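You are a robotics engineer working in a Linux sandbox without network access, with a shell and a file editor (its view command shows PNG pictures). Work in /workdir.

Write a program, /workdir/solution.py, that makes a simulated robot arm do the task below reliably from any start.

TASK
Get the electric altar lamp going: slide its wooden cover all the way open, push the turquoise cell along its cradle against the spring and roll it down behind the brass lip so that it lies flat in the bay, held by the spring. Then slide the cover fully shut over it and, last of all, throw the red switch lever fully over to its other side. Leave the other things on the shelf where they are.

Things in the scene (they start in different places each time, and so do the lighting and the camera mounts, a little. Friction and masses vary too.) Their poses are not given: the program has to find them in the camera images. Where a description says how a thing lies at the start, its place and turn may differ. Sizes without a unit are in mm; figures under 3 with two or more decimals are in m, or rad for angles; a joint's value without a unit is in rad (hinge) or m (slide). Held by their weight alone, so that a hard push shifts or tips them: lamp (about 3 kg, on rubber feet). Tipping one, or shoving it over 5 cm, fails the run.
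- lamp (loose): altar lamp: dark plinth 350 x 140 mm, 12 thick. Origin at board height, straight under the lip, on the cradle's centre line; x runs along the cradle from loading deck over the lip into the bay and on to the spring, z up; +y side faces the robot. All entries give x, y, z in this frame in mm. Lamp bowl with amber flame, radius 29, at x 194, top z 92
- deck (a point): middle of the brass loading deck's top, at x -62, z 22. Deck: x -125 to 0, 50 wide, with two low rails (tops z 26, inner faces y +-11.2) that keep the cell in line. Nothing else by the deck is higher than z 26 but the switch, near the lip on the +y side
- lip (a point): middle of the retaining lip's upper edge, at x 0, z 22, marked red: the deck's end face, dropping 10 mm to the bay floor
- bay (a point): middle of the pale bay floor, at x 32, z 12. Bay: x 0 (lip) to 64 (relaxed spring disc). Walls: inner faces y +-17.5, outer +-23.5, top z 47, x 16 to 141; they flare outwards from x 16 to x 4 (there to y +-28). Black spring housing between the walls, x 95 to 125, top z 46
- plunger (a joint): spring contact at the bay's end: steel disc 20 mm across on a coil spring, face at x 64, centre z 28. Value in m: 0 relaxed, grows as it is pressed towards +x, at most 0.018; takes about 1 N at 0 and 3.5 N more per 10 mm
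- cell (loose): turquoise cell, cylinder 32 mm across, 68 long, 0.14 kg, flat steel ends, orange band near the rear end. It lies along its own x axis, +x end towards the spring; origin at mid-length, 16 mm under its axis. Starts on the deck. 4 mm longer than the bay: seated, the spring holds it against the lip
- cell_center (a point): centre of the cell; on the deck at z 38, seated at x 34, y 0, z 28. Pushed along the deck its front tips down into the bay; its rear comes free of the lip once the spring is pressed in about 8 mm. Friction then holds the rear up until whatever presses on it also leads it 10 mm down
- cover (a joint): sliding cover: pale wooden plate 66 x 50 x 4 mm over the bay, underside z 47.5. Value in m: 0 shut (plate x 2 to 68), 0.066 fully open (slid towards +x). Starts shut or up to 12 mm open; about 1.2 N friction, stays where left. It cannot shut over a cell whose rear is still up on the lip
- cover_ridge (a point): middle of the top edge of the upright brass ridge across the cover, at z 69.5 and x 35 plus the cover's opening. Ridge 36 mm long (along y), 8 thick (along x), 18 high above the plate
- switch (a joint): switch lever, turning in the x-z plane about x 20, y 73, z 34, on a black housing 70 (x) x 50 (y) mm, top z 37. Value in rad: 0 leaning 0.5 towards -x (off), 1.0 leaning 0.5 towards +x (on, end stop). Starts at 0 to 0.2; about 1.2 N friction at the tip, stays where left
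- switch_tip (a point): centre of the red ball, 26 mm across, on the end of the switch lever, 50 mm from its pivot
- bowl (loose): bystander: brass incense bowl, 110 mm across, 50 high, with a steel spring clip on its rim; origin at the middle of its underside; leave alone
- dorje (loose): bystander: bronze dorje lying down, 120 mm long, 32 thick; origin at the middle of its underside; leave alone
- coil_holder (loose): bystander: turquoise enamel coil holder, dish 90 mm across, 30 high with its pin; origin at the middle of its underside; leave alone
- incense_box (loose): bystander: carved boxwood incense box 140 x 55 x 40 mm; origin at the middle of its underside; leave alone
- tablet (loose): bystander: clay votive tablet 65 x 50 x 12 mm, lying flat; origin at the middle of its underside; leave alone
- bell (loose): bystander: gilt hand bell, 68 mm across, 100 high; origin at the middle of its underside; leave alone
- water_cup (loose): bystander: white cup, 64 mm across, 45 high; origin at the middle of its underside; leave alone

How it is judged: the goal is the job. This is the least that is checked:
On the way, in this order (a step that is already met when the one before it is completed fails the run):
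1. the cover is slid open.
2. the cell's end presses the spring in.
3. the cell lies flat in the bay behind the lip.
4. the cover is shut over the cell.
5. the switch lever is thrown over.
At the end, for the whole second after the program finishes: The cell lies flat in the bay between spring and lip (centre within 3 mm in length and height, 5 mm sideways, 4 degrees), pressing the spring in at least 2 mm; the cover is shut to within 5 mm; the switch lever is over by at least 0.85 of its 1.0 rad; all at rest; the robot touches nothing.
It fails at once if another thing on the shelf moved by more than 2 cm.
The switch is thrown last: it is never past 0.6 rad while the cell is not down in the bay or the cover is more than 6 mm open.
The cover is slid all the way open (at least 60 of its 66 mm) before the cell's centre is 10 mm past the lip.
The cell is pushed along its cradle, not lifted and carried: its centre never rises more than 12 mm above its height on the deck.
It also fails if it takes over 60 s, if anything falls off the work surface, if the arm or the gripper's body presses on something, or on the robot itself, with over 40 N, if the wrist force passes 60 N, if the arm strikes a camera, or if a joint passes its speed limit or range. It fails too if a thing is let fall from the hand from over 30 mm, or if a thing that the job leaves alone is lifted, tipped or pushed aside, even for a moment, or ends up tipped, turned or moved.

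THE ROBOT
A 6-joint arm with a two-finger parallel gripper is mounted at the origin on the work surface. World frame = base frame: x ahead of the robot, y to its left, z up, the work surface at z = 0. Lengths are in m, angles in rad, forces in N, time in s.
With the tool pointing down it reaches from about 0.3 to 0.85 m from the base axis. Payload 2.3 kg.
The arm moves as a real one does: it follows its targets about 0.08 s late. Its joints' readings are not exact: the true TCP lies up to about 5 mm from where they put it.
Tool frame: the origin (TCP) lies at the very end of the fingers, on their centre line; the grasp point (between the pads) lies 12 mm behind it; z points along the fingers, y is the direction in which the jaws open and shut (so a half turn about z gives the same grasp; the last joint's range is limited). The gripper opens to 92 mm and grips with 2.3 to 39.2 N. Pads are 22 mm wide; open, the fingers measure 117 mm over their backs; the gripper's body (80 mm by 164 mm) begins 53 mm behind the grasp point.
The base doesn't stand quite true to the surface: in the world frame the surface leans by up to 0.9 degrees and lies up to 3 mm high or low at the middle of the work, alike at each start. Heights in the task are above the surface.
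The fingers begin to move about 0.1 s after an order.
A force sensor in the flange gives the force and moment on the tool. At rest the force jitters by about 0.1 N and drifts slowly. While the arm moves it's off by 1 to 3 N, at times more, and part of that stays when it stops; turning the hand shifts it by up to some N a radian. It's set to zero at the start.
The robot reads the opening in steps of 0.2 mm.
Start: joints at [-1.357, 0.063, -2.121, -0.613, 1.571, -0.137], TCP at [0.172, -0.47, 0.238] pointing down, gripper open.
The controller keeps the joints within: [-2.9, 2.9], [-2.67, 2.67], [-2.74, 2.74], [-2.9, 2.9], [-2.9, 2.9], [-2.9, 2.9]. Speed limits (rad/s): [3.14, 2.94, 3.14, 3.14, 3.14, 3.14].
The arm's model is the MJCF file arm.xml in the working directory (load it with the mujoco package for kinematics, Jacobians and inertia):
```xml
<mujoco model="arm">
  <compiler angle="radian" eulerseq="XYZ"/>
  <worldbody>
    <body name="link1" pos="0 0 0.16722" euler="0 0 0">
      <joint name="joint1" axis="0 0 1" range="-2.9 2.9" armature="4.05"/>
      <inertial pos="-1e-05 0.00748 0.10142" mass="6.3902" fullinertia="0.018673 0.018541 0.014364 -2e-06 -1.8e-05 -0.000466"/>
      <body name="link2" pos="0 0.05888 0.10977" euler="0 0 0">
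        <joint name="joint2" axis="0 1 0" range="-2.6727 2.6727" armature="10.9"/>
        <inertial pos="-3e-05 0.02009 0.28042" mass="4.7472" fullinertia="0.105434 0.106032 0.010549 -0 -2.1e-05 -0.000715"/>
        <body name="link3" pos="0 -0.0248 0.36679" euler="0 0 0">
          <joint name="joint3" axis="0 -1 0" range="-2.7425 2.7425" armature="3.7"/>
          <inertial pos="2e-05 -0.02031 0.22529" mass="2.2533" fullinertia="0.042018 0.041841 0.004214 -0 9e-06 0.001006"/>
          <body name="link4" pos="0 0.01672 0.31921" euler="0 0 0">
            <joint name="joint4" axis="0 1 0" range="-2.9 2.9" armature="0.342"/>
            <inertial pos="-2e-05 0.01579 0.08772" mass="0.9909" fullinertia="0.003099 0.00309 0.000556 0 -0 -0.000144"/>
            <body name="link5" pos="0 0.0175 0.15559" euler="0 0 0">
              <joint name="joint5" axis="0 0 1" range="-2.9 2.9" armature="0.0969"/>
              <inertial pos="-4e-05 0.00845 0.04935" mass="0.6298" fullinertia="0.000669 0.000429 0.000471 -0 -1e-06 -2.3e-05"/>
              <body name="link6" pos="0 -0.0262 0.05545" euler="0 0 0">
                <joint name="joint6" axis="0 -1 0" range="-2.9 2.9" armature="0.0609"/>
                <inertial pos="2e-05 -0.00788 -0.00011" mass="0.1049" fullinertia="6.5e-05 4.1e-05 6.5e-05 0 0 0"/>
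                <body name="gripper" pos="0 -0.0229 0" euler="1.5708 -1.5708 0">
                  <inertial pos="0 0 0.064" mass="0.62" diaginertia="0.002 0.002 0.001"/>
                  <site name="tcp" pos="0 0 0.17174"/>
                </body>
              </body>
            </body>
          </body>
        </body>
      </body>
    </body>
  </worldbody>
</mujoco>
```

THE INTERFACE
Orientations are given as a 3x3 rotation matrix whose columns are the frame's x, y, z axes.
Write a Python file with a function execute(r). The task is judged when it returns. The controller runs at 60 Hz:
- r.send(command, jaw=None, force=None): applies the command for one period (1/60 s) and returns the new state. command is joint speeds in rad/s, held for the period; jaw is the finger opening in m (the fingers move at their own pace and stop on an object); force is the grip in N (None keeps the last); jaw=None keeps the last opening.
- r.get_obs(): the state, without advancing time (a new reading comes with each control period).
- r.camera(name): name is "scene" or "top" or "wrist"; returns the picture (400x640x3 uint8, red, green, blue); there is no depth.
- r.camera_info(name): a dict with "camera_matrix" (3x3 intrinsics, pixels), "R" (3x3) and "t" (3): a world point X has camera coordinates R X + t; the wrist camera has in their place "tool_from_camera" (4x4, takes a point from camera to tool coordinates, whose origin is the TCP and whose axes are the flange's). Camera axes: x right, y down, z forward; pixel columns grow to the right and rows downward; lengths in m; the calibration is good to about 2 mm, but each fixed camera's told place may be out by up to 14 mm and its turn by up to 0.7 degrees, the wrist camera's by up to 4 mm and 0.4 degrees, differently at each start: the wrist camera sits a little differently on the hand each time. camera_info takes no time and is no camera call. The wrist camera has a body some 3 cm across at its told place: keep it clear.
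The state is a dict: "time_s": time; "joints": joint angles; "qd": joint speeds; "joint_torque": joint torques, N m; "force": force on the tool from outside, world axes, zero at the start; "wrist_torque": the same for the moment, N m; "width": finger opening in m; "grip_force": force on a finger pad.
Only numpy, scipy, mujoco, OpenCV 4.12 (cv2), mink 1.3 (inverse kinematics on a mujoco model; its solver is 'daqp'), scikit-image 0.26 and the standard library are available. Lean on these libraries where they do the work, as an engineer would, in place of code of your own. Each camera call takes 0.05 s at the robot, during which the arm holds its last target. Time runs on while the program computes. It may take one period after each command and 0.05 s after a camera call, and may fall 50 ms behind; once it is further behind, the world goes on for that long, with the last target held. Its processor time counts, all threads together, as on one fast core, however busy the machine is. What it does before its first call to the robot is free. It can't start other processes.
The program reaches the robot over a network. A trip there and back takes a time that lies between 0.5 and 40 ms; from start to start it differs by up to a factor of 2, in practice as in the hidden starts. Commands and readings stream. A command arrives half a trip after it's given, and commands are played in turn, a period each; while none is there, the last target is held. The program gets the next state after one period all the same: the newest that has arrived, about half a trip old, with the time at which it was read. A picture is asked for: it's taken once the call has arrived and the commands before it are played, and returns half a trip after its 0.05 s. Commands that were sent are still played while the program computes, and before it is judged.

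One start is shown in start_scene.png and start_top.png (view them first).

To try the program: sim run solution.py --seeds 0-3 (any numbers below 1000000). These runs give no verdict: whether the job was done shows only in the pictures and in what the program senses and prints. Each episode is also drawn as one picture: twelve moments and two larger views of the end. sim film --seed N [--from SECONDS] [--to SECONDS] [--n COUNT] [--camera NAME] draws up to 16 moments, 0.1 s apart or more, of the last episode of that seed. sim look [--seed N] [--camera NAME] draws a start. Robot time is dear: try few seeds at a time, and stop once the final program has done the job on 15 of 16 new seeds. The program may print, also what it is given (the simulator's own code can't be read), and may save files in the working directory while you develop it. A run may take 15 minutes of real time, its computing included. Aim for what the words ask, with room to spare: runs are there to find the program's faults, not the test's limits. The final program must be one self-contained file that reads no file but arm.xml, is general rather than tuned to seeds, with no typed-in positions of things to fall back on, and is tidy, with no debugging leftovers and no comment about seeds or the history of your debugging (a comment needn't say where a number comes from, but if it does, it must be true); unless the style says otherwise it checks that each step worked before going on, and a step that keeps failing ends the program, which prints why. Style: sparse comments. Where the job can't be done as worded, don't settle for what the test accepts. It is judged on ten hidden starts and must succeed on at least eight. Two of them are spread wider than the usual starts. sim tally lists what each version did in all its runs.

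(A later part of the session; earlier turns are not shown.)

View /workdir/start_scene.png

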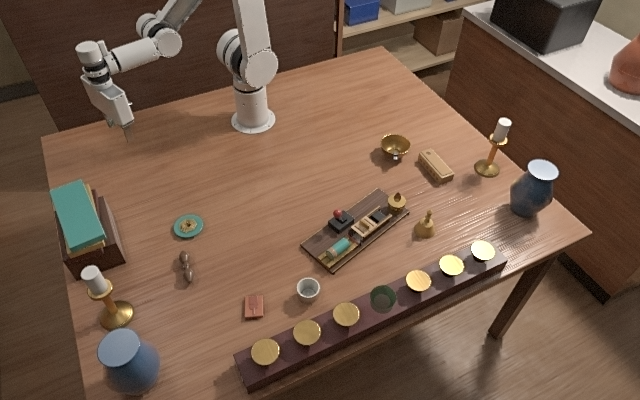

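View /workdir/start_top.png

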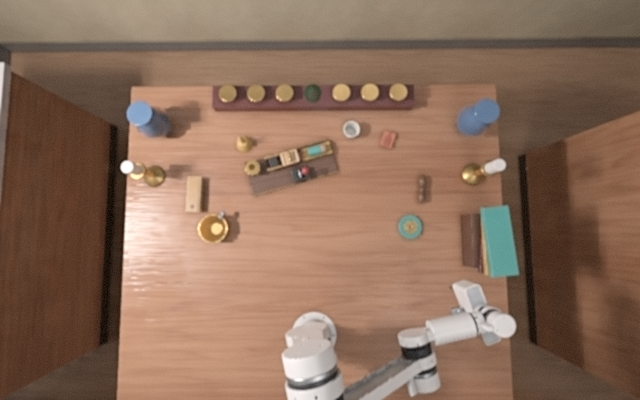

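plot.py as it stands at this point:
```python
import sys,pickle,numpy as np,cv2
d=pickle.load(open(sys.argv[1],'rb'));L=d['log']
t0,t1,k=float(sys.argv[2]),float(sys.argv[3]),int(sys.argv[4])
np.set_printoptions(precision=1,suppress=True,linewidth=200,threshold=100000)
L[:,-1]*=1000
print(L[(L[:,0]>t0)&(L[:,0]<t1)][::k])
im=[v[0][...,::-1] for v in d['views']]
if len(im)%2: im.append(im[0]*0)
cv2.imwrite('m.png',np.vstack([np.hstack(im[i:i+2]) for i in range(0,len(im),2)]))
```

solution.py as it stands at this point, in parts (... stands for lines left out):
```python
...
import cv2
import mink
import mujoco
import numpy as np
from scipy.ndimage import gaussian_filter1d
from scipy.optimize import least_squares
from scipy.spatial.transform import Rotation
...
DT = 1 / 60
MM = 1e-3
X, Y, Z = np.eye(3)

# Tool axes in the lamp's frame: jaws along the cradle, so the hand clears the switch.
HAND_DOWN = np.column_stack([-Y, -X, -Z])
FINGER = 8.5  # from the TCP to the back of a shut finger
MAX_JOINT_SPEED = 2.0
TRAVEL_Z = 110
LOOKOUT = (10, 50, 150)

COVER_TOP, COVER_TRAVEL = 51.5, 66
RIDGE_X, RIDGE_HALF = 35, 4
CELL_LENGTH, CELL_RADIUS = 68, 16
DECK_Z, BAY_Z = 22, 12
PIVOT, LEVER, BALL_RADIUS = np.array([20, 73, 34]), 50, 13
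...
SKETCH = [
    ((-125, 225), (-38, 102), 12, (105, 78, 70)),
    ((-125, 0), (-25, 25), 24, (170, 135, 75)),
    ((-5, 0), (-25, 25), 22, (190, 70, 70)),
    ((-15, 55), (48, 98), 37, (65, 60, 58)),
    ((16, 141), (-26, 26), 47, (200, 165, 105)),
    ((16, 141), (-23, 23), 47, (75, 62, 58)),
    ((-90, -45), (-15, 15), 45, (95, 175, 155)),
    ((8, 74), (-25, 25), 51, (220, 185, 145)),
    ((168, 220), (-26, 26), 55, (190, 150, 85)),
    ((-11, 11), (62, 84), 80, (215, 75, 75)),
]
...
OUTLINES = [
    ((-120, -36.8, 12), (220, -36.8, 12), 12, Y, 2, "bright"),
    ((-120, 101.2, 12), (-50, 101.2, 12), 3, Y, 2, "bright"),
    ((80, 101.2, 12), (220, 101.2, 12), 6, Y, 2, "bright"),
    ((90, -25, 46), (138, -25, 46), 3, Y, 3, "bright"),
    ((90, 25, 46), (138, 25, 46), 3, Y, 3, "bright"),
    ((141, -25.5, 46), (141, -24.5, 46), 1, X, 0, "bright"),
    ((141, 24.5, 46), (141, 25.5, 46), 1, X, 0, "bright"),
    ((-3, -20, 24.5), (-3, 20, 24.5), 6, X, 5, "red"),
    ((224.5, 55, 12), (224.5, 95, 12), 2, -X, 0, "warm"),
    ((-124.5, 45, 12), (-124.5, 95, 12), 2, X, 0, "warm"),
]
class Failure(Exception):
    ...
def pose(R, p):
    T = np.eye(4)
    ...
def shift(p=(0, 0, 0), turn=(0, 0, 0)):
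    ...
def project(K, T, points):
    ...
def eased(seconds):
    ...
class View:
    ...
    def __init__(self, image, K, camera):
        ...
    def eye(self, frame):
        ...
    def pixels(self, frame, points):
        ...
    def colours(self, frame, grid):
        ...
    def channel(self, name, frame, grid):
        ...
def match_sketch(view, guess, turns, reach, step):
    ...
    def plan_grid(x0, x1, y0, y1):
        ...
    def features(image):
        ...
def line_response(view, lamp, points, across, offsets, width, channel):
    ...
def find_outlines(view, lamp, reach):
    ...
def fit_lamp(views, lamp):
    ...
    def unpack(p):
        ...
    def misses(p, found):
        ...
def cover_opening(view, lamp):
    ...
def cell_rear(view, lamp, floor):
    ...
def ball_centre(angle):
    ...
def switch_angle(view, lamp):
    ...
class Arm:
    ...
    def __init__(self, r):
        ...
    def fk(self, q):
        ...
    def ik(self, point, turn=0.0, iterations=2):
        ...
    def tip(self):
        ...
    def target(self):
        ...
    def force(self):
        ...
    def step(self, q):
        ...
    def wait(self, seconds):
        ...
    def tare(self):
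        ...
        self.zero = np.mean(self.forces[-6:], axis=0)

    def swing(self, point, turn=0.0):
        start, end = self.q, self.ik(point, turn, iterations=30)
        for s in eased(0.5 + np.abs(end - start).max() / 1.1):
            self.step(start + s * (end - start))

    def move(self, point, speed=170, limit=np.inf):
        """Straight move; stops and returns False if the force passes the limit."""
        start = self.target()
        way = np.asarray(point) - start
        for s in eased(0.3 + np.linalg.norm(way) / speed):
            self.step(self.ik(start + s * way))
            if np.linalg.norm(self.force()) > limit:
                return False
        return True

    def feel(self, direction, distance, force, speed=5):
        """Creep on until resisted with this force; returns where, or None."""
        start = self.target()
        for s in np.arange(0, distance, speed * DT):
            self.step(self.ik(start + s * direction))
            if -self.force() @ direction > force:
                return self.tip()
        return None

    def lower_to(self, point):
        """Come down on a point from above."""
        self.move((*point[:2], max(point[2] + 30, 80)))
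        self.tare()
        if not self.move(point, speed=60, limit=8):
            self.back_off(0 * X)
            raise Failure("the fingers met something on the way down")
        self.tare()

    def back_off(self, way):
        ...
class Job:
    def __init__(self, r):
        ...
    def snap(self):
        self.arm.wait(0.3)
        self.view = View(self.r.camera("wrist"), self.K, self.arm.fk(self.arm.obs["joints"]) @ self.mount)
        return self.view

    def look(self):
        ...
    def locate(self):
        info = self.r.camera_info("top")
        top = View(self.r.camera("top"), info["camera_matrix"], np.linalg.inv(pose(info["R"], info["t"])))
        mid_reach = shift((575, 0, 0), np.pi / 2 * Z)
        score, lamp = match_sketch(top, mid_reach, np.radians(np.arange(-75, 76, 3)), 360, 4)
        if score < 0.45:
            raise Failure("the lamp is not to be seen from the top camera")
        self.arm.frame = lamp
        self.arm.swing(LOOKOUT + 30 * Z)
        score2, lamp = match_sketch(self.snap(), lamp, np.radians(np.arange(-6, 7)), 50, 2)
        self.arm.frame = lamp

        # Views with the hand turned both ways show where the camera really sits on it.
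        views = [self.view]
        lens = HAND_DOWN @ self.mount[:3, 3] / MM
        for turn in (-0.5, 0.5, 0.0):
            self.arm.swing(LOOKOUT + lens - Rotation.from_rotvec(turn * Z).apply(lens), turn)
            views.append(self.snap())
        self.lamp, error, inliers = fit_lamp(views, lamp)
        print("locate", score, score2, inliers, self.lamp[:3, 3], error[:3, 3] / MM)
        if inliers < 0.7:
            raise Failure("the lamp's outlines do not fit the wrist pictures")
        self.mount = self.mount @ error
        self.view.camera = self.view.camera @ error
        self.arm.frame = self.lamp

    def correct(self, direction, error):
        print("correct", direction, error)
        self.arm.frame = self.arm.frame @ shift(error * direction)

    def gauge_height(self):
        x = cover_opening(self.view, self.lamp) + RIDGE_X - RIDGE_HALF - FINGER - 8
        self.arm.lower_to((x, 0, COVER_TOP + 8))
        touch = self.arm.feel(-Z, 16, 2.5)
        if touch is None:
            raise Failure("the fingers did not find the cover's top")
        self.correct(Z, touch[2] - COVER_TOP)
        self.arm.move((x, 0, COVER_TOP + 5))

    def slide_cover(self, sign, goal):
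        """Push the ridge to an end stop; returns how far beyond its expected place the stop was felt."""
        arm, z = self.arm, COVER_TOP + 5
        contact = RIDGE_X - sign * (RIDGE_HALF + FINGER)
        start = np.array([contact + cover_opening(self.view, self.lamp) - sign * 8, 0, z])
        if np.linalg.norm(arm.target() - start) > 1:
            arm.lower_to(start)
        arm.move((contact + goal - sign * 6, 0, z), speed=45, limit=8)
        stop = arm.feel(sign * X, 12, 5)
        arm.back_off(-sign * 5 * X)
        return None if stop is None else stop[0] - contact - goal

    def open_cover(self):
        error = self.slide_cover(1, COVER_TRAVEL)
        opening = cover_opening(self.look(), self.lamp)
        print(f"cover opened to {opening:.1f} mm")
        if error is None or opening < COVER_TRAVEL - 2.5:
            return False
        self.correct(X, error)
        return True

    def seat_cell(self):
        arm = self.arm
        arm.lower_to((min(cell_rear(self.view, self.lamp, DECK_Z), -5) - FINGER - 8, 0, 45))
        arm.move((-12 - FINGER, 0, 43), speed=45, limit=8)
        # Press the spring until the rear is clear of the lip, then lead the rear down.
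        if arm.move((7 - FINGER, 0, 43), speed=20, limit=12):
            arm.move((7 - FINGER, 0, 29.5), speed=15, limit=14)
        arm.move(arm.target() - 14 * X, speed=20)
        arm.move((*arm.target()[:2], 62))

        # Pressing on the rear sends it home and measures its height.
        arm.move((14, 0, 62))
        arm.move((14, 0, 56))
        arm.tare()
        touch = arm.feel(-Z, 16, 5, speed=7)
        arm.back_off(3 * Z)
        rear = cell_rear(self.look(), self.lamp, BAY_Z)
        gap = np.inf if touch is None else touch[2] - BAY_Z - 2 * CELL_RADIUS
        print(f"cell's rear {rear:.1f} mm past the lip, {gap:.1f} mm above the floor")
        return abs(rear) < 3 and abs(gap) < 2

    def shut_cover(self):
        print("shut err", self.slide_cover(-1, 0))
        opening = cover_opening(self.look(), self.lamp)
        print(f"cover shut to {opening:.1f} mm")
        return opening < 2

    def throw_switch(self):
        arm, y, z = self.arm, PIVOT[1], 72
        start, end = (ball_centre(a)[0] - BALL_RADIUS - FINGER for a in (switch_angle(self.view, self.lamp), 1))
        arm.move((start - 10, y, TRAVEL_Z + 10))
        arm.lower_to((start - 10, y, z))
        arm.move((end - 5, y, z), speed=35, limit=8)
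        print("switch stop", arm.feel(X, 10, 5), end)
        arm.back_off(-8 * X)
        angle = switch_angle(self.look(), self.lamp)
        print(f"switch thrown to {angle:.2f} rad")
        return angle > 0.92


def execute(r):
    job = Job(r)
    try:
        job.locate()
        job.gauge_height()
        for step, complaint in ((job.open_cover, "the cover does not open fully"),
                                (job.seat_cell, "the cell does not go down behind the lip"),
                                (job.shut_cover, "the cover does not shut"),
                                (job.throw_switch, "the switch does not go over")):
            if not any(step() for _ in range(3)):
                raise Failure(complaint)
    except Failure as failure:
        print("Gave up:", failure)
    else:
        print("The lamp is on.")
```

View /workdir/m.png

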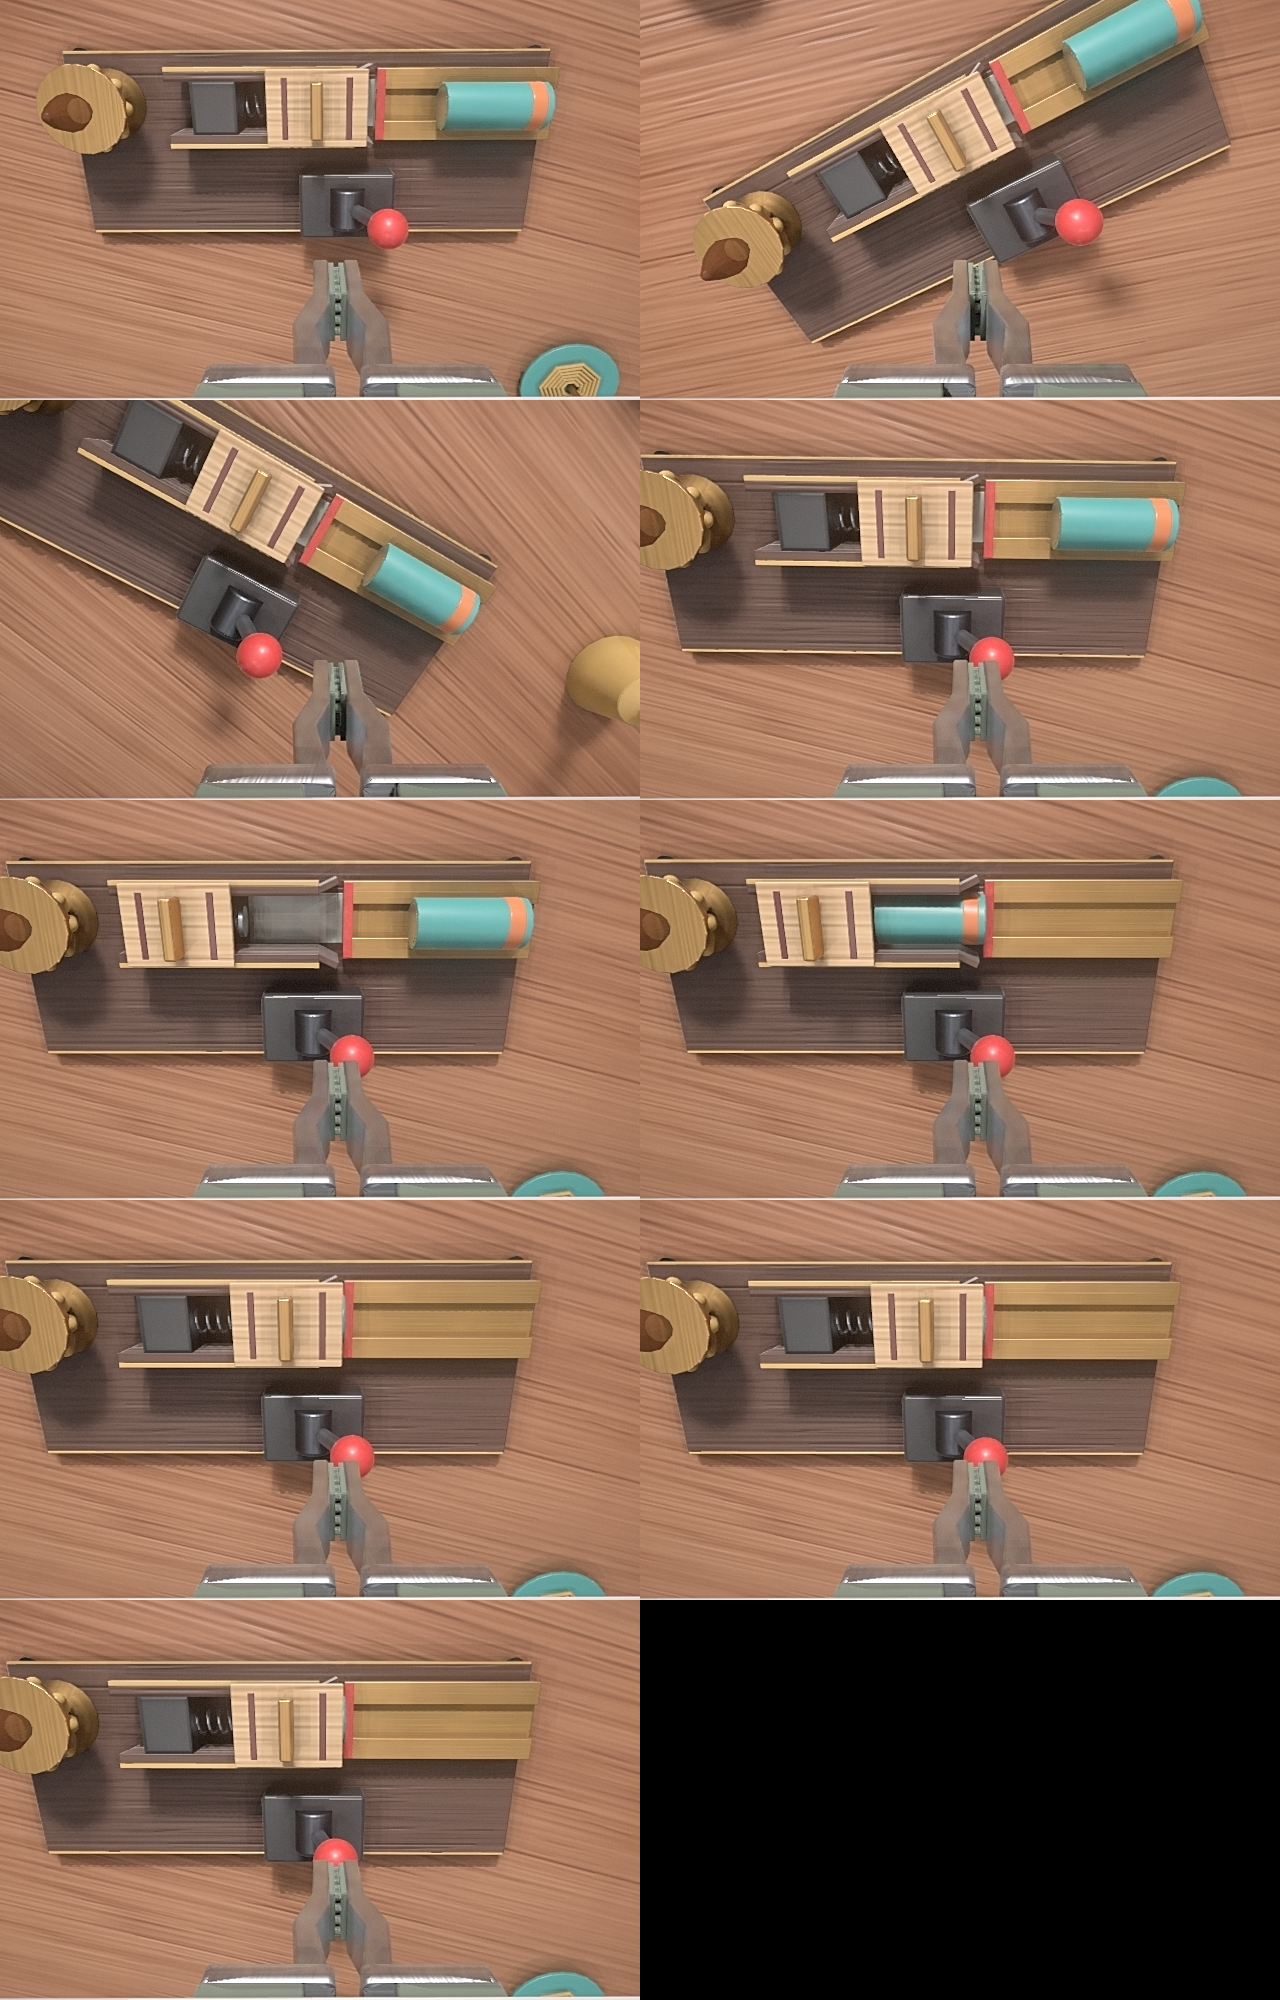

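```bash
cd /workdir; python - <<'E'
s=open('solution.py').read()
def rep(a,b):
    global s
    assert s.count(a)==1,a
    s=s.replace(a,b)
rep("LOOKOUT = (10, 50, 150)","LOOKOUT = (15, 73, 155)")
rep('''        """Straight move; stops and returns False if the force passes the limit."""
        start = self.target()
        way = np.asarray(point) - start
        for s in eased(0.3 + np.linalg.norm(way) / speed):
            self.step(self.ik(start + s * way))
            if np.linalg.norm(self.force()) > limit:
                return False
        return True
''','''        start = self.target()
        way = np.asarray(point) - start
        return self.follow(start + eased(0.3 + np.linalg.norm(way) / speed)[:, None] * way, limit)
''')
rep('''    def move(self''','''    def follow(self, path, limit):
        """Stops and returns False if the force passes the limit."""
        for point in path:
            self.step(self.ik(point))
            if np.linalg.norm(self.force()) > limit:
                return False
        return True

    def move(self''')
a=s.index("        arm, y, z = self.arm, PIVOT");b=s.index("        arm.back_off(-8 * X)")
s=s[:a]+'''        arm = self.arm
        start = switch_angle(self.view, self.lamp) - 0.05
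        angles = start + (0.93 - start) * eased(1.8)[:, None]
        # The ball rolls on the finger: a level push would jam it as it rises.
        path = ball_centre(angles) - (BALL_RADIUS + FINGER) * X + (BALL_RADIUS * angles - 19) * Z
        behind = path[0] - 6 * X
        arm.lower_to(behind, TRAVEL_Z)
        if arm.move(path[0], speed=30, limit=8) and arm.follow(path, limit=8):
            print("switch stop", arm.feel(X, 8, 4), path[-1])
'''+s[b:]
rep('''    def lower_to(self, point):
        """Come down on a point from above."""
        self.move((*point[:2], max(point[2] + 30, 80)))''','''    def lower_to(self, point, height=82):
        self.move((*point[:2], height))''')
rep('''        self.view = View(self.r.camera("wrist"), self.K, self.arm.fk(self.arm.obs["joints"]) @ self.mount)''',
'''        image = self.r.camera("wrist")
        joints = np.mean([self.arm.obs["joints"], self.r.get_obs()["joints"]], axis=0)
        self.view = View(image, self.K, self.arm.fk(joints) @ self.mount)''')
rep("goal - sign * 6, 0, z), speed=45","goal - sign * 4.5, 0, z), speed=55")
rep("(-12 - FINGER, 0, 43), speed=45","(-12 - FINGER, 0, 43), speed=50")
rep("29.5","30.5")
open('solution.py','w').write(s)
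E
cat solution.py tail.py > dev.py; sim run dev.py --seeds 1-3
```

```text
seed 1: ran (47.22 s, 0.62 s of it while the program computed)
  peaks (forces smoothed over 0.04 s; joint_speed as a share of its limit): {'wrist_N': 9.46, 'joint_speed': 0.44}
  printed:
    locate 0.7507311105728149 0.7297723889350891 0.9712230215827338 [ 0.62485347 -0.06197672  0.0078087 ] [ 2.32762281 -2.31849939 -0.39670563]
    correct [0. 0. 1.] -2.0998129923352025
    cover opened to 65.8 mm
    correct [1. 0. 0.] -0.2825010401967347
    cell -109.5 -42.5 113
    cell 1.0 67.5 111
    cell's rear -0.5 mm past the lip, -0.3 mm above the floor
    shut err 1.1003571575653055
    cover shut to -0.0 mm
    ball 0.9168241965973535
    switch stop [22.29948429 72.68640011 72.90873292] [19.34354012 73.         72.53828748]
    ball 0.9130434782608695
    switch thrown to 1.01 rad
    The lamp is on.
    data/r_550470.pkl
seed 2: ran (46.43 s, 0.58 s of it while the program computed)
  peaks (forces smoothed over 0.04 s; joint_speed as a share of its limit): {'wrist_N': 11.14, 'joint_speed': 0.44}
  printed:
    locate 0.7914536595344543 0.6911759972572327 1.0 [ 0.54921494 -0.13722451  0.00624898] [-1.39363533 -3.61421293 -0.58456373]
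    correct [0. 0. 1.] -0.45436868238518713
    cover opened to 66.0 mm
    correct [1. 0. 0.] -0.38402967067329996
    cell -99.5 -32.0 114
    cell 0.5 67.5 113
    cell's rear -0.5 mm past the lip, -0.3 mm above the floor
    shut err 1.0514656501407629
    cover shut to 0.2 mm
    ball 0.8733459357277883
    switch stop [22.18908983 72.45728298 72.91414288] [19.34354012 73.         72.53828748]
    ball 0.8695652173913043
    switch thrown to 1.01 rad
    The lamp is on.
    data/r_570492.pkl
seed 3: ran (47.31 s, 0.6 s of it while the program computed)
  peaks (forces smoothed over 0.04 s; joint_speed as a share of its limit): {'wrist_N': 9.97, 'joint_speed': 0.44}
  printed:
    locate 0.751217246055603 0.6774503588676453 1.0 [ 0.52439463 -0.16316015  0.00845385] [-0.10397608 -0.16492814  0.10678197]
    correct [0. 0. 1.] -2.6789552061790403
    cover opened to 66.2 mm
    correct [1. 0. 0.] 0.2598314409844278
    cell -118.0 -49.5 115
    cell 0.5 67.5 113
    cell's rear -0.5 mm past the lip, -0.3 mm above the floor
    shut err 1.045850741550403
    cover shut to 0.2 mm
    ball 0.8998109640831758
    switch stop [22.40974047 72.66494036 72.8647892 ] [19.34354012 73.         72.53828748]
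    ball 0.8922495274102079
    switch thrown to 1.01 rad
    The lamp is on.
    data/r_540991.pkl
seed 1 drawn, picture: /workdir/pics/film_8_1.png
seed 2 drawn, picture: /workdir/pics/film_8_2.png
seed 3 drawn, picture: /workdir/pics/film_8_3.png
3 run
```

View /workdir/pics/film_8_3.png

```bash
cd /workdir; python plot.py data/r_570492.pkl 19 26 8;python plot.py data/r_570492.pkl 40 45 8; sim film --seed 2 --from 20 --to 26 --n 16 --camera wrist
```

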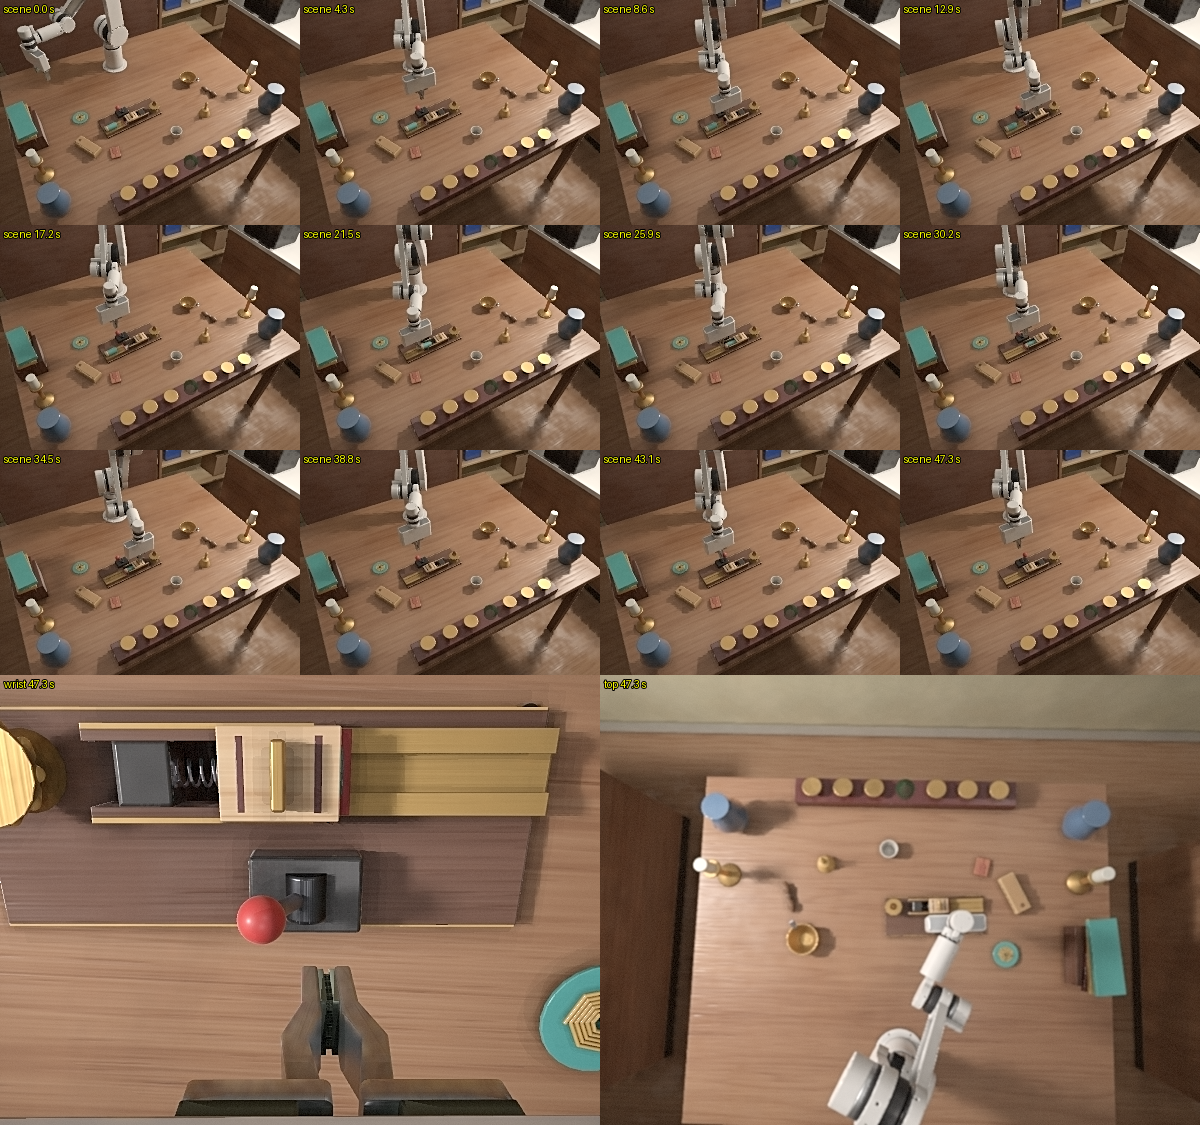

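```text
[[  19.  -116.5   -0.    45.  -116.6   -0.4   45.3    0.1    0.2   -0.     0.4]
 [  19.1 -116.5   -0.    45.  -116.6   -0.4   45.4    0.1    0.    -0.     0.4]
 [  19.3 -116.1    0.    45.  -116.6   -0.4   45.4    0.1    0.2   -0.1    0.4]
 [  19.4 -114.6    0.    45.  -116.4   -0.5   45.5   -0.2   -0.1   -0.3    0.4]
 [  19.6 -111.3    0.    44.9 -114.2   -1.1   45.8   -0.4   -0.2   -0.2    0.4]
 [  19.7 -106.     0.    44.8 -109.6   -0.8   45.5   -0.7   -0.5   -0.3    0.4]
 [  19.8  -98.8    0.    44.6 -103.2   -0.7   45.3   -1.    -0.2    0.5    0.4]
 [  19.9  -89.9    0.    44.4  -95.    -0.7   45.1   -0.8   -0.2   -0.1    0.4]
 [  20.1  -79.9    0.    44.2  -85.3   -0.6   44.8   -1.1   -0.1    0.5    0.4]
 [  20.2  -69.2    0.    44.   -74.9   -0.6   44.6   -0.4   -0.1    0.2    0.4]
 [  20.4  -58.4    0.    43.8  -64.1   -0.6   44.3   -1.1   -0.5    0.4    0.4]
 [  20.5  -48.3    0.    43.6  -53.5   -0.6   44.1   -0.5   -0.1    0.4    0.4]
 [  20.6  -39.2    0.    43.4  -43.8   -0.6   43.9   -0.4   -0.2   -0.     0.4]
 [  20.8  -31.8    0.    43.2  -35.5   -0.5   43.6   -0.1   -0.1   -0.3    0.4]
 [  20.9  -26.3    0.    43.1  -28.9   -0.5   43.6   -0.7   -0.2   -0.2    0.4]
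 [  21.   -22.7    0.    43.   -24.5   -0.6   43.6   -0.1   -0.4   -0.1    0.4]
 [  21.1  -21.     0.    43.   -21.8   -0.6   43.5   -0.7   -0.    -0.2    0.4]
 [  21.3  -20.5    0.    43.   -20.8   -0.6   43.5   -0.6    0.    -0.4    0.4]
 [  21.4  -20.4    0.    43.   -20.7   -0.6   43.5   -0.5   -0.2   -0.4    0.4]
 [  21.6  -19.7    0.    43.   -20.5   -0.6   43.6   -0.7   -0.2   -0.4    0.4]
 [  21.7  -17.9    0.    43.   -19.3   -0.7   43.6   -0.8    0.1    0.     0.4]
 [  21.8  -14.9    0.    43.   -16.7   -0.6   43.5   -0.9   -0.4   -0.4    0.4]
 [  21.9  -11.2    0.    43.   -13.3   -0.5   43.4   -1.    -0.6   -0.3    0.4]
 [  22.1   -7.5    0.    43.    -9.8   -0.5   43.4   -2.6   -0.7   -0.6    0.4]
 [  22.2   -4.4    0.    43.    -6.5   -0.6   43.5   -3.2   -0.1   -0.3    0.4]
 [  22.4   -2.4    0.    43.    -3.9   -0.6   43.5   -4.4   -0.3   -0.4    0.4]
 [  22.5   -1.6    0.    43.    -2.5   -0.6   43.5   -5.2   -0.2   -0.5    0.4]
 [  22.6   -1.5   -0.    43.    -2.    -0.6   43.5   -5.6   -0.3   -0.4    0.4]
 [  22.8   -1.5    0.    42.7   -1.9   -0.6   43.5   -5.4   -0.2   -0.4    0.4]
 [  22.9   -1.5    0.    41.5   -1.8   -0.8   43.2   -5.5   -0.3   -0.3    0.4]
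 [  23.    -1.5    0.    39.4   -1.7   -0.6   41.3   -5.4   -0.     0.1    0.4]
 [  23.1   -1.5    0.    36.7   -1.7   -0.3   38.5   -5.7   -0.1    0.1    0.4]
 [  23.3   -1.5    0.    34.1   -1.7   -0.    35.5   -5.5   -0.5    0.3    0.4]
 [  23.4   -1.5    0.    32.    -1.6    0.2   32.9   -5.5   -0.6    0.5    0.4]
 [  23.6   -1.5    0.    30.8   -1.7   -0.6   32.1   -5.6    0.2    6.1    0.4]
 [  23.7   -1.5   -0.    30.5   -1.7   -0.7   31.5   -5.7    0.3    6.6    0.4]
 [  23.8   -1.6    0.    30.5   -1.7   -0.7   31.5   -5.8    0.4    6.6    0.4]
 [  23.9   -2.7    0.    30.5   -1.7   -0.7   31.5   -5.9    0.5    6.6    0.4]
 [  24.1   -5.2    0.    30.5   -2.1   -0.7   31.4   -3.6   -0.2    4.3    0.4]
 [  24.2   -8.5    0.    30.5   -5.3   -0.6   31.2   -2.6   -0.6    3.4    0.4]
 [  24.4  -11.8    0.    30.5   -9.2   -0.3   30.7   -1.8   -0.3    1.5    0.4]
 [  24.5  -14.3    0.    30.5  -12.3    0.1   30.2   -0.1   -0.2    0.     0.4]
 [  24.6  -15.4    0.    30.5  -14.6   -0.2   30.5   -0.2   -0.3   -0.     0.4]
 [  24.8  -15.5    0.    30.6  -15.3   -0.4   30.6   -0.3   -0.2   -0.2    0.4]
 [  24.9  -15.5    0.    37.7  -15.3    0.3   31.    -0.1   -0.2   -0.5    0.4]
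 [  25.   -15.5    0.    53.1  -15.4   -0.1   42.6    0.7    0.    -1.1    0.4]
 [  25.1  -15.5    0.    61.7  -15.8   -2.4   61.7    0.1   -0.3   -0.3    0.4]
 [  25.3  -14.2    0.    62.   -15.9   -2.7   66.5   -0.2   -0.2   -0.1    0.4]
 [  25.4   -2.7    0.    62.   -11.7   -0.4   61.8   -0.9   -0.1   -0.4    0.4]
 [  25.6   10.9    0.    62.     3.5    0.2   60.8   -0.6    0.    -0.1    0.4]
 [  25.7   14.     0.    62.    14.5    0.4   61.     0.2   -0.2   -0.1    0.4]
 [  25.8   14.     0.    59.6   15.1    0.4   61.1   -0.2   -0.3   -0.3    0.4]
 [  25.9   14.     0.    56.2   14.6   -0.3   58.7   -0.4   -0.5   -0.     0.4]]
[[ 40.  -27.7  73.   61.9 -27.7  72.4  62.3   0.1   0.    0.1   0.4]
 [ 40.1 -27.7  73.   61.9 -27.7  72.3  62.5  -0.    0.   -0.    0.4]
 [ 40.3 -26.9  73.   61.9 -27.7  72.3  62.5  -0.2   0.1   0.2   0.4]
 [ 40.4 -24.3  73.   61.9 -26.3  72.3  62.4  -0.1  -0.4   0.    0.4]
 [ 40.5 -22.   73.   61.9 -23.2  72.4  62.3  -0.3   0.1  -0.    0.4]
 [ 40.7 -21.7  73.   61.9 -21.6  72.4  62.3   0.   -0.1  -0.1   0.4]
 [ 40.8 -21.4  73.   62.1 -21.6  72.4  62.3  -0.1  -0.1  -0.    0.4]
 [ 40.9 -20.3  73.   62.8 -21.2  72.2  62.9  -0.1  -0.3  -0.2   0.4]
 [ 41.1 -18.   73.   64.3 -19.8  72.2  64.   -1.6  -1.   -0.8   0.4]
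 [ 41.2 -14.4  73.   66.4 -16.7  72.3  65.8  -1.6  -0.5  -0.6   0.4]
 [ 41.3  -9.6  73.   68.7 -12.4  72.3  68.1  -1.3  -0.6  -1.    0.4]
 [ 41.5  -4.   73.   70.8  -7.1  72.5  70.3  -1.3  -0.6  -1.3   0.4]
 [ 41.6   1.8  73.   72.2  -1.3  72.6  72.   -1.5  -1.1  -1.    0.4]
 [ 41.7   7.3  73.   73.    4.5  72.8  73.   -1.4  -1.2  -0.3   0.4]
 [ 41.9  12.1  73.   73.2   9.8  72.9  73.4  -1.6  -0.8  -0.5   0.4]
 [ 42.   15.7  73.   73.   13.9  72.9  73.4  -1.5  -0.2  -1.    0.4]
 [ 42.1  18.   73.   72.8  16.9  72.8  73.3  -1.7   0.2  -1.2   0.4]
 [ 42.3  19.1  73.   72.6  18.6  72.8  72.9  -1.6   0.4   0.9   0.4]
 [ 42.4  19.3  73.   72.5  19.2  72.7  72.8  -1.5   0.7   0.9   0.4]
 [ 42.5  19.8  73.   72.5  19.3  72.6  72.8  -1.5   0.8   0.7   0.4]
 [ 42.7  20.4  73.   72.5  19.9  72.6  72.8  -2.    0.5  -0.2   0.4]
 [ 42.8  21.1  73.   72.5  20.6  72.7  72.7  -1.9   0.3  -1.2   0.4]
 [ 42.9  21.8  73.   72.5  21.3  72.5  72.8  -2.    0.4  -1.1   0.4]
 [ 43.1  22.4  73.   72.5  22.   72.4  72.9  -2.    0.3  -1.2   0.4]
 [ 43.2  23.   73.   72.5  22.2  72.5  72.9  -4.5  -0.1  -2.1   0.4]
 [ 43.3  21.7  73.   72.5  22.3  72.5  72.9  -5.7   0.   -2.7   0.4]
 [ 43.5  18.   73.   72.5  21.5  72.2  73.1   0.3  -0.2  -0.1   0.4]
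 [ 43.6  15.3  73.   72.5  17.5  71.9  73.2  -0.   -0.3   0.2   0.4]
 [ 43.7  15.   73.   72.8  15.3  71.8  73.2   0.1  -0.1   0.3   0.4]
 [ 43.9  15.   73.   81.6  15.2  72.6  74.4   0.1  -0.7  -0.3   0.4]
 [ 44.   15.   73.   98.9  15.3  74.7  86.3  -0.6  -0.6  -0.9   0.4]
 [ 44.1  15.   73.  109.3  15.   72.  107.   -0.1  -0.8   0.6   0.4]
 [ 44.3  15.   73.  110.6  14.9  70.8 114.2   0.2  -0.3   0.6   0.4]
 [ 44.4  15.   73.  120.8  15.2  74.5 110.7   0.1  -0.   -0.4   0.4]
 [ 44.5  15.   73.  139.8  15.3  75.6 123.4  -0.1   0.1  -1.    0.4]
 [ 44.7  15.   73.  153.1  14.9  72.8 146.6  -0.2  -0.   -0.1   0.4]
 [ 44.8  15.   73.  155.   14.8  71.3 157.4   0.1  -0.4   0.9   0.4]
 [ 44.9  15.   73.  155.   14.9  72.4 154.7  -0.7  -0.2   0.    0.4]]
picture: /workdir/pics/part_0_2.png
```

View /workdir/pics/part_0_2.png

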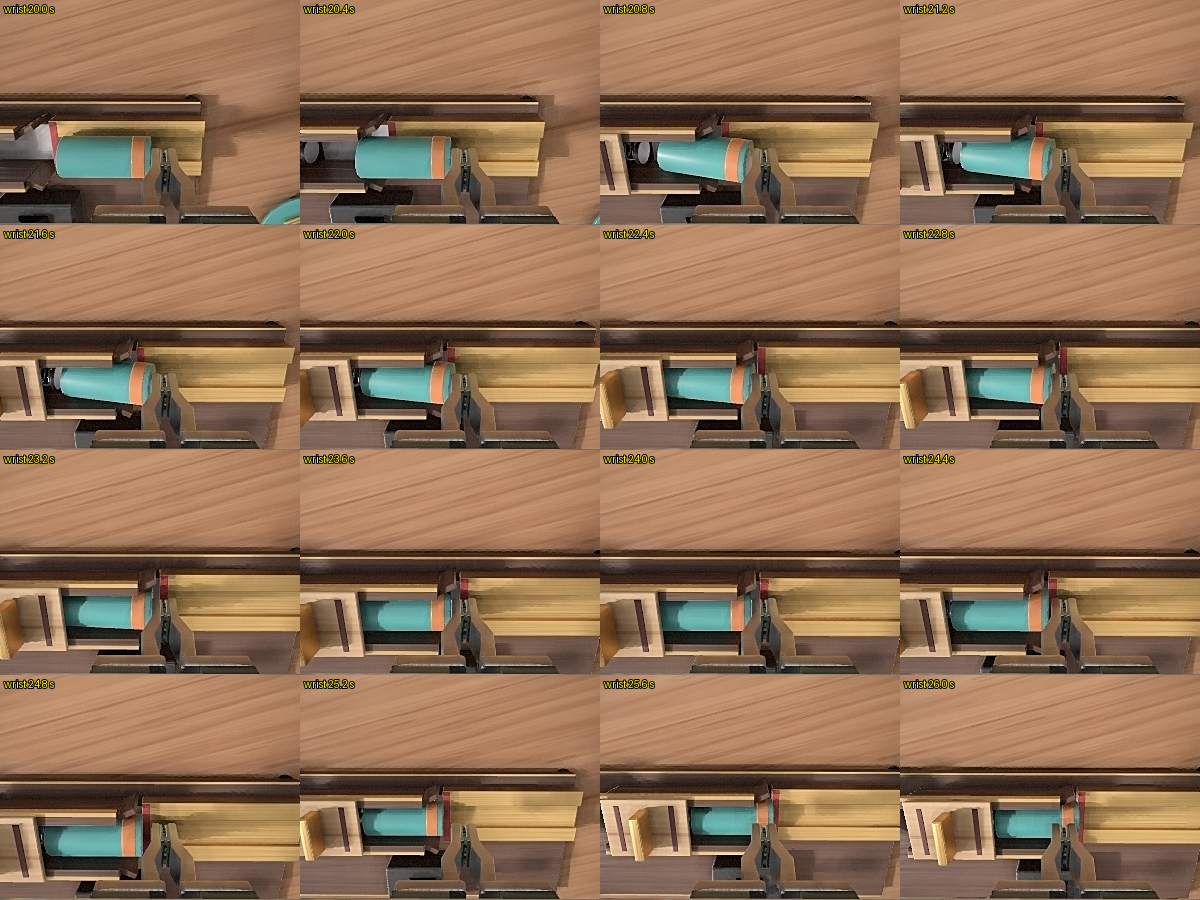

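```bash
cd /workdir; python - <<'E'
import re
s=open('solution.py').read()
def rep(a,b):
    global s
    assert s.count(a)==1,a
    s=s.replace(a,b)
s=re.sub(r' *print\("(cell|ball|locate|correct)",.*\n','',s)
rep('print("shut err", self.slide_cover(-1, 0))','self.slide_cover(-1, 0)')
rep('print("switch stop", arm.feel(X, 8, 4), path[-1])','arm.feel(X, 8, 4)')
rep('score2, lamp','_, lamp')
a=s.index("    def gauge_height");b=s.index("    def slide_cover")
s=s[:a]+'''    def gauge_height(self):
        x = cover_opening(self.view, self.lamp) + RIDGE_X - RIDGE_HALF - FINGER - STANDOFF
        self.arm.lower_to((x, 0, COVER_TOP + 7))
        touch = self.arm.feel(-Z, 16, 3)
        self.arm.move(self.arm.target() + 6 * Z)
        if touch is None or touch[2] > COVER_TOP + 5:
            return False
        self.correct(Z, touch[2] - COVER_TOP)
        return True

'''+s[b:]
rep("- sign * 8, 0, z","- sign * STANDOFF, 0, z")
rep("arm.target() - start) > 1:","arm.target() - start) > 2:")
rep("- FINGER - 8, 0, 45","- FINGER - STANDOFF, 0, 45")
rep("MAX_JOINT_SPEED = 2.0\n","STANDOFF = 8\nMAX_JOINT_SPEED = 2.0\n")
rep("COVER_TRAVEL - 2.5","COVER_TRAVEL - 2")
rep('''        job.gauge_height()
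        for step, complaint in ((job.open''','''        for step, complaint in ((job.gauge_height, "the fingers do not find the cover's top"),
                                (job.open''')
rep('''    def correct(self, direction, error):
''','''    def correct(self, direction, error):
        """Shift the frame the arm moves in to where touch found the lamp."""
''')
open('solution.py','w').write(s)
E
grep -n print solution.py
for s in $(seq 500 523); do sim look --seed $s --camera top; done | awk '{print $2}' > looks.txt
python - <<'E'
import pickle,cv2,numpy as np
from solution import *
ti=pickle.load(open('data/c_5235.pkl','rb'))['ti'];o=[]
for f in open('looks.txt').read().split():
    im=cv2.imread(f);v=View(im[...,::-1].copy(),ti['camera_matrix'],np.linalg.inv(pose(ti['R'],ti['t'])))
    s,L=match_sketch(v,shift((575,0,0),np.pi/2*Z),np.radians(np.arange(-75,76,3)),360,4)
    print(round(s,2),L[:2,3].round(2),round(np.degrees(np.arctan2(L[1,0],L[0,0]))))
    cv2.polylines(im,[v.pixels(L,[[-125,-38,12],[225,-38,12],[225,102,12],[-125,102,12]]).round().astype(np.int32)],True,(0,255,0))
    o.append(im[80:280,140:500])
cv2.imwrite('m.png',np.vstack([np.hstack(o[i:i+4]) for i in range(0,24,4)]))
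E
```

View /workdir/m.png

```text
398:        print(f"cover opened to {opening:.1f} mm")
422:        print(f"cell's rear {rear:.1f} mm past the lip, {gap:.1f} mm above the floor")
428:        print(f"cover shut to {opening:.1f} mm")
443:        print(f"switch thrown to {angle:.2f} rad")
459:        print("Gave up:", failure)
461:        print("The lamp is on.")
0.78 [ 0.59 -0.09] 87
0.66 [0.62 0.07] 93
0.75 [0.6  0.04] 90
0.73 [0.56 0.05] 93
0.72 [ 0.55 -0.02] 99
0.74 [0.52 0.05] 108
0.75 [ 0.63 -0.1 ] 87
0.75 [ 0.52 -0.07] 93
0.66 [0.5  0.01] 78
0.67 [0.66 0.02] 96
0.68 [0.48 0.02] 87
0.76 [ 0.5  -0.07] 108
0.75 [ 0.53 -0.02] 81
0.76 [ 0.63 -0.01] 90
0.72 [ 0.68 -0.06] 90
0.74 [ 0.62 -0.09] 108
0.82 [ 0.5 -0.1] 90
0.74 [ 0.51 -0.15] 78
0.72 [0.64 0.1 ] 99
0.79 [ 0.62 -0.04] 90
0.75 [ 0.62 -0.06] 84
0.74 [0.59 0.04] 78
0.7 [ 0.57 -0.05] 81
0.76 [0.5  0.05] 96
```

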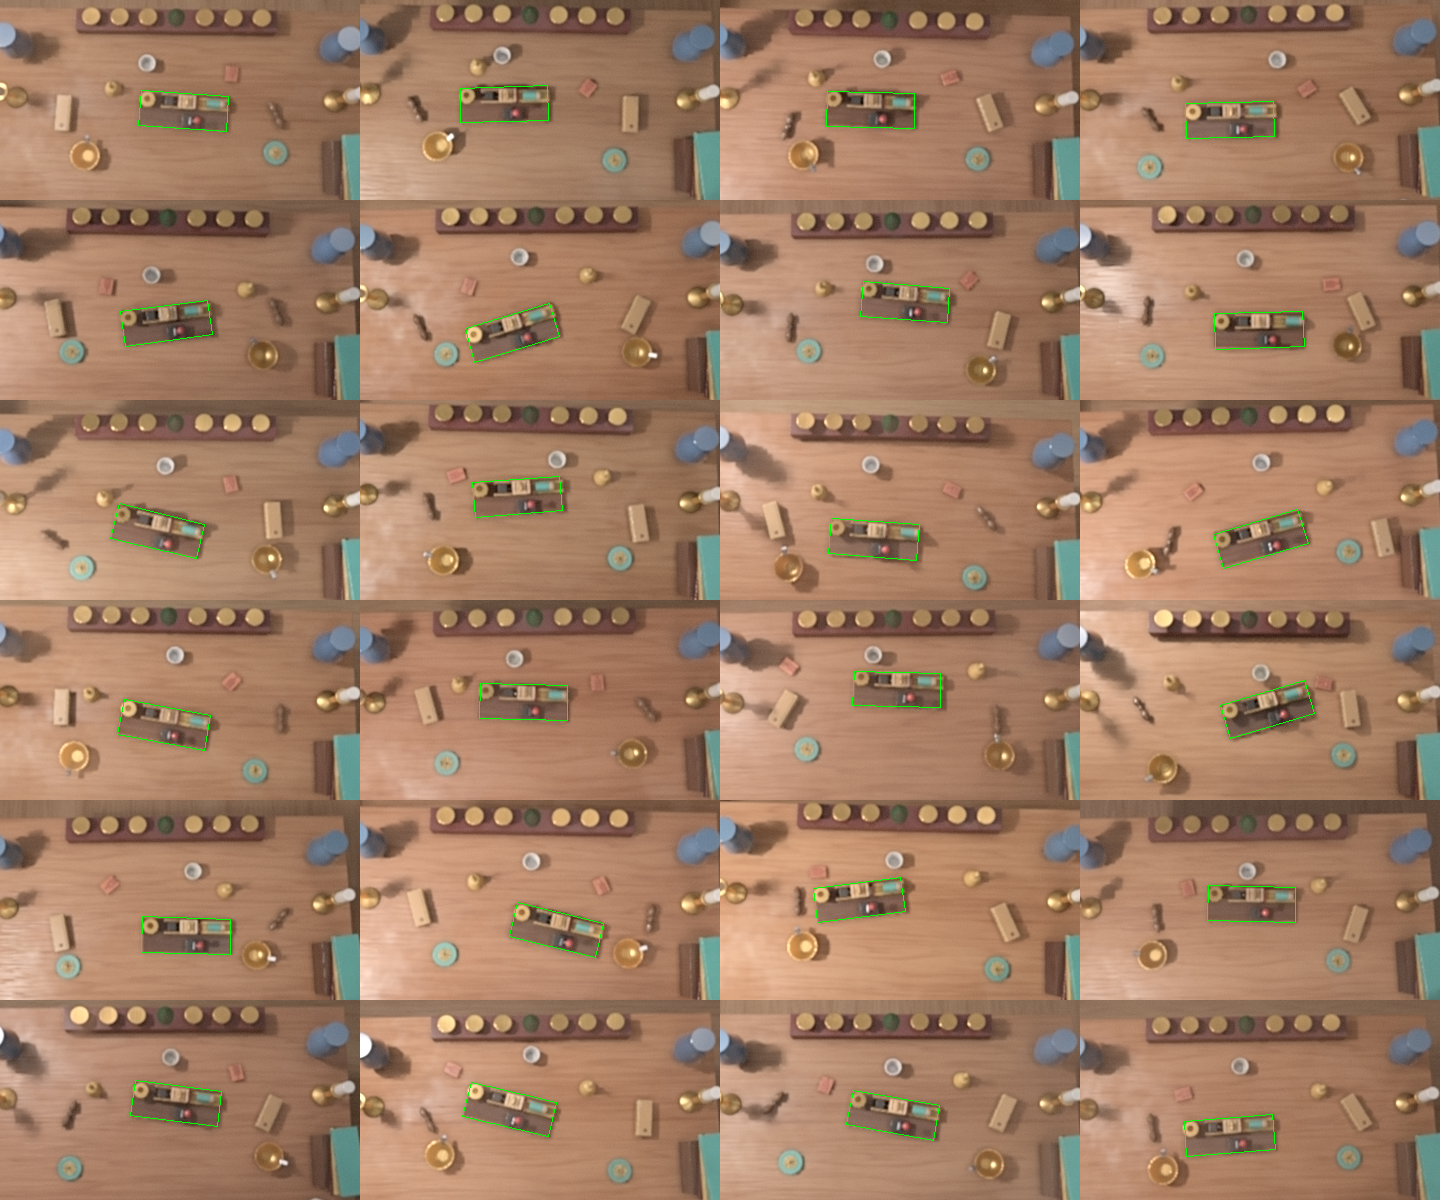

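```bash
cd /workdir; python - <<'E'
from solution import *
import itertools
class R:
    def get_obs(s): return dict(joints=[-1.357, 0.063, -2.121, -0.613, 1.571, -0.137])
Q=[]
for x,y,a in itertools.product((400,750),(-250,220),(50,130)):
    A=Arm(R());A.frame=shift((x,y,0),np.radians(a)*Z)
    try:
        for p,t in ((LOOKOUT+30*Z,0),((55,63,155),-.5),((-25,63,155),.5),((125,0,110),0),((-140,0,82),0),((-30,73,60),0)):
            A.q=A.ik(p,t,30);Q.append(A.q)
    except Failure as e: print(x,y,a,p,e)
print(np.min(Q,0).round(2),np.max(Q,0).round(2))
E
sim run solution.py --seeds 100-105
```

```text
400 220 50 (-140, 0, 82) the lamp is out of reach
750 -250 130 (-140, 0, 82) the lamp is out of reach
[-1.   -0.14 -2.73 -1.56  1.57 -2.04] [ 0.63  1.34 -0.33 -0.1   1.57  1.72]
seed 100: ran (46.39 s, 0.58 s of it while the program computed)
  peaks (forces smoothed over 0.04 s; joint_speed as a share of its limit): {'wrist_N': 10.58, 'joint_speed': 0.48}
  printed:
    cover opened to 66.0 mm
    cell's rear -1.0 mm past the lip, -0.3 mm above the floor
    cover shut to -0.0 mm
    switch thrown to 1.01 rad
    The lamp is on.
seed 101: ran (46.87 s, 0.57 s of it while the program computed)
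  peaks (forces smoothed over 0.04 s; joint_speed as a share of its limit): {'wrist_N': 9.87, 'joint_speed': 0.44}
  printed:
    cover opened to 66.2 mm
    cell's rear 0.0 mm past the lip, -0.2 mm above the floor
    cover shut to 0.2 mm
    switch thrown to 1.02 rad
    The lamp is on.
seed 102: ran (45.75 s, 0.57 s of it while the program computed)
  peaks (forces smoothed over 0.04 s; joint_speed as a share of its limit): {'wrist_N': 11.78, 'joint_speed': 0.46}
  printed:
    cover opened to 66.2 mm
    cell's rear 0.0 mm past the lip, -0.3 mm above the floor
    cover shut to 0.2 mm
    switch thrown to 1.02 rad
    The lamp is on.
seed 103: ran (46.24 s, 0.58 s of it while the program computed)
  peaks (forces smoothed over 0.04 s; joint_speed as a share of its limit): {'wrist_N': 10.15, 'joint_speed': 0.45}
  printed:
    cover opened to 66.0 mm
    cell's rear -2.0 mm past the lip, -0.2 mm above the floor
    cover shut to 0.2 mm
    switch thrown to 1.02 rad
    The lamp is on.
seed 104: ran (46.9 s, 0.57 s of it while the program computed)
  peaks (forces smoothed over 0.04 s; joint_speed as a share of its limit): {'wrist_N': 10.28, 'joint_speed': 0.45}
  printed:
    cover opened to 66.2 mm
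    cell's rear -1.0 mm past the lip, -0.3 mm above the floor
    cover shut to 0.2 mm
    switch thrown to 1.02 rad
    The lamp is on.
seed 105: ran (46.92 s, 0.59 s of it while the program computed)
  peaks (forces smoothed over 0.04 s; joint_speed as a share of its limit): {'wrist_N': 11.6, 'joint_speed': 0.45}
  printed:
    cover opened to 66.0 mm
    cell's rear -0.5 mm past the lip, -0.3 mm above the floor
    cover shut to 0.2 mm
    switch thrown to 1.02 rad
    The lamp is on.
seed 100 drawn, picture: /workdir/pics/film_14_100.png
seed 101 drawn, picture: /workdir/pics/film_14_101.png
seed 102 drawn, picture: /workdir/pics/film_14_102.png
seed 103 drawn, picture: /workdir/pics/film_14_103.png
seed 104 drawn, picture: /workdir/pics/film_14_104.png
seed 105 drawn, picture: /workdir/pics/film_14_105.png
6 run
```

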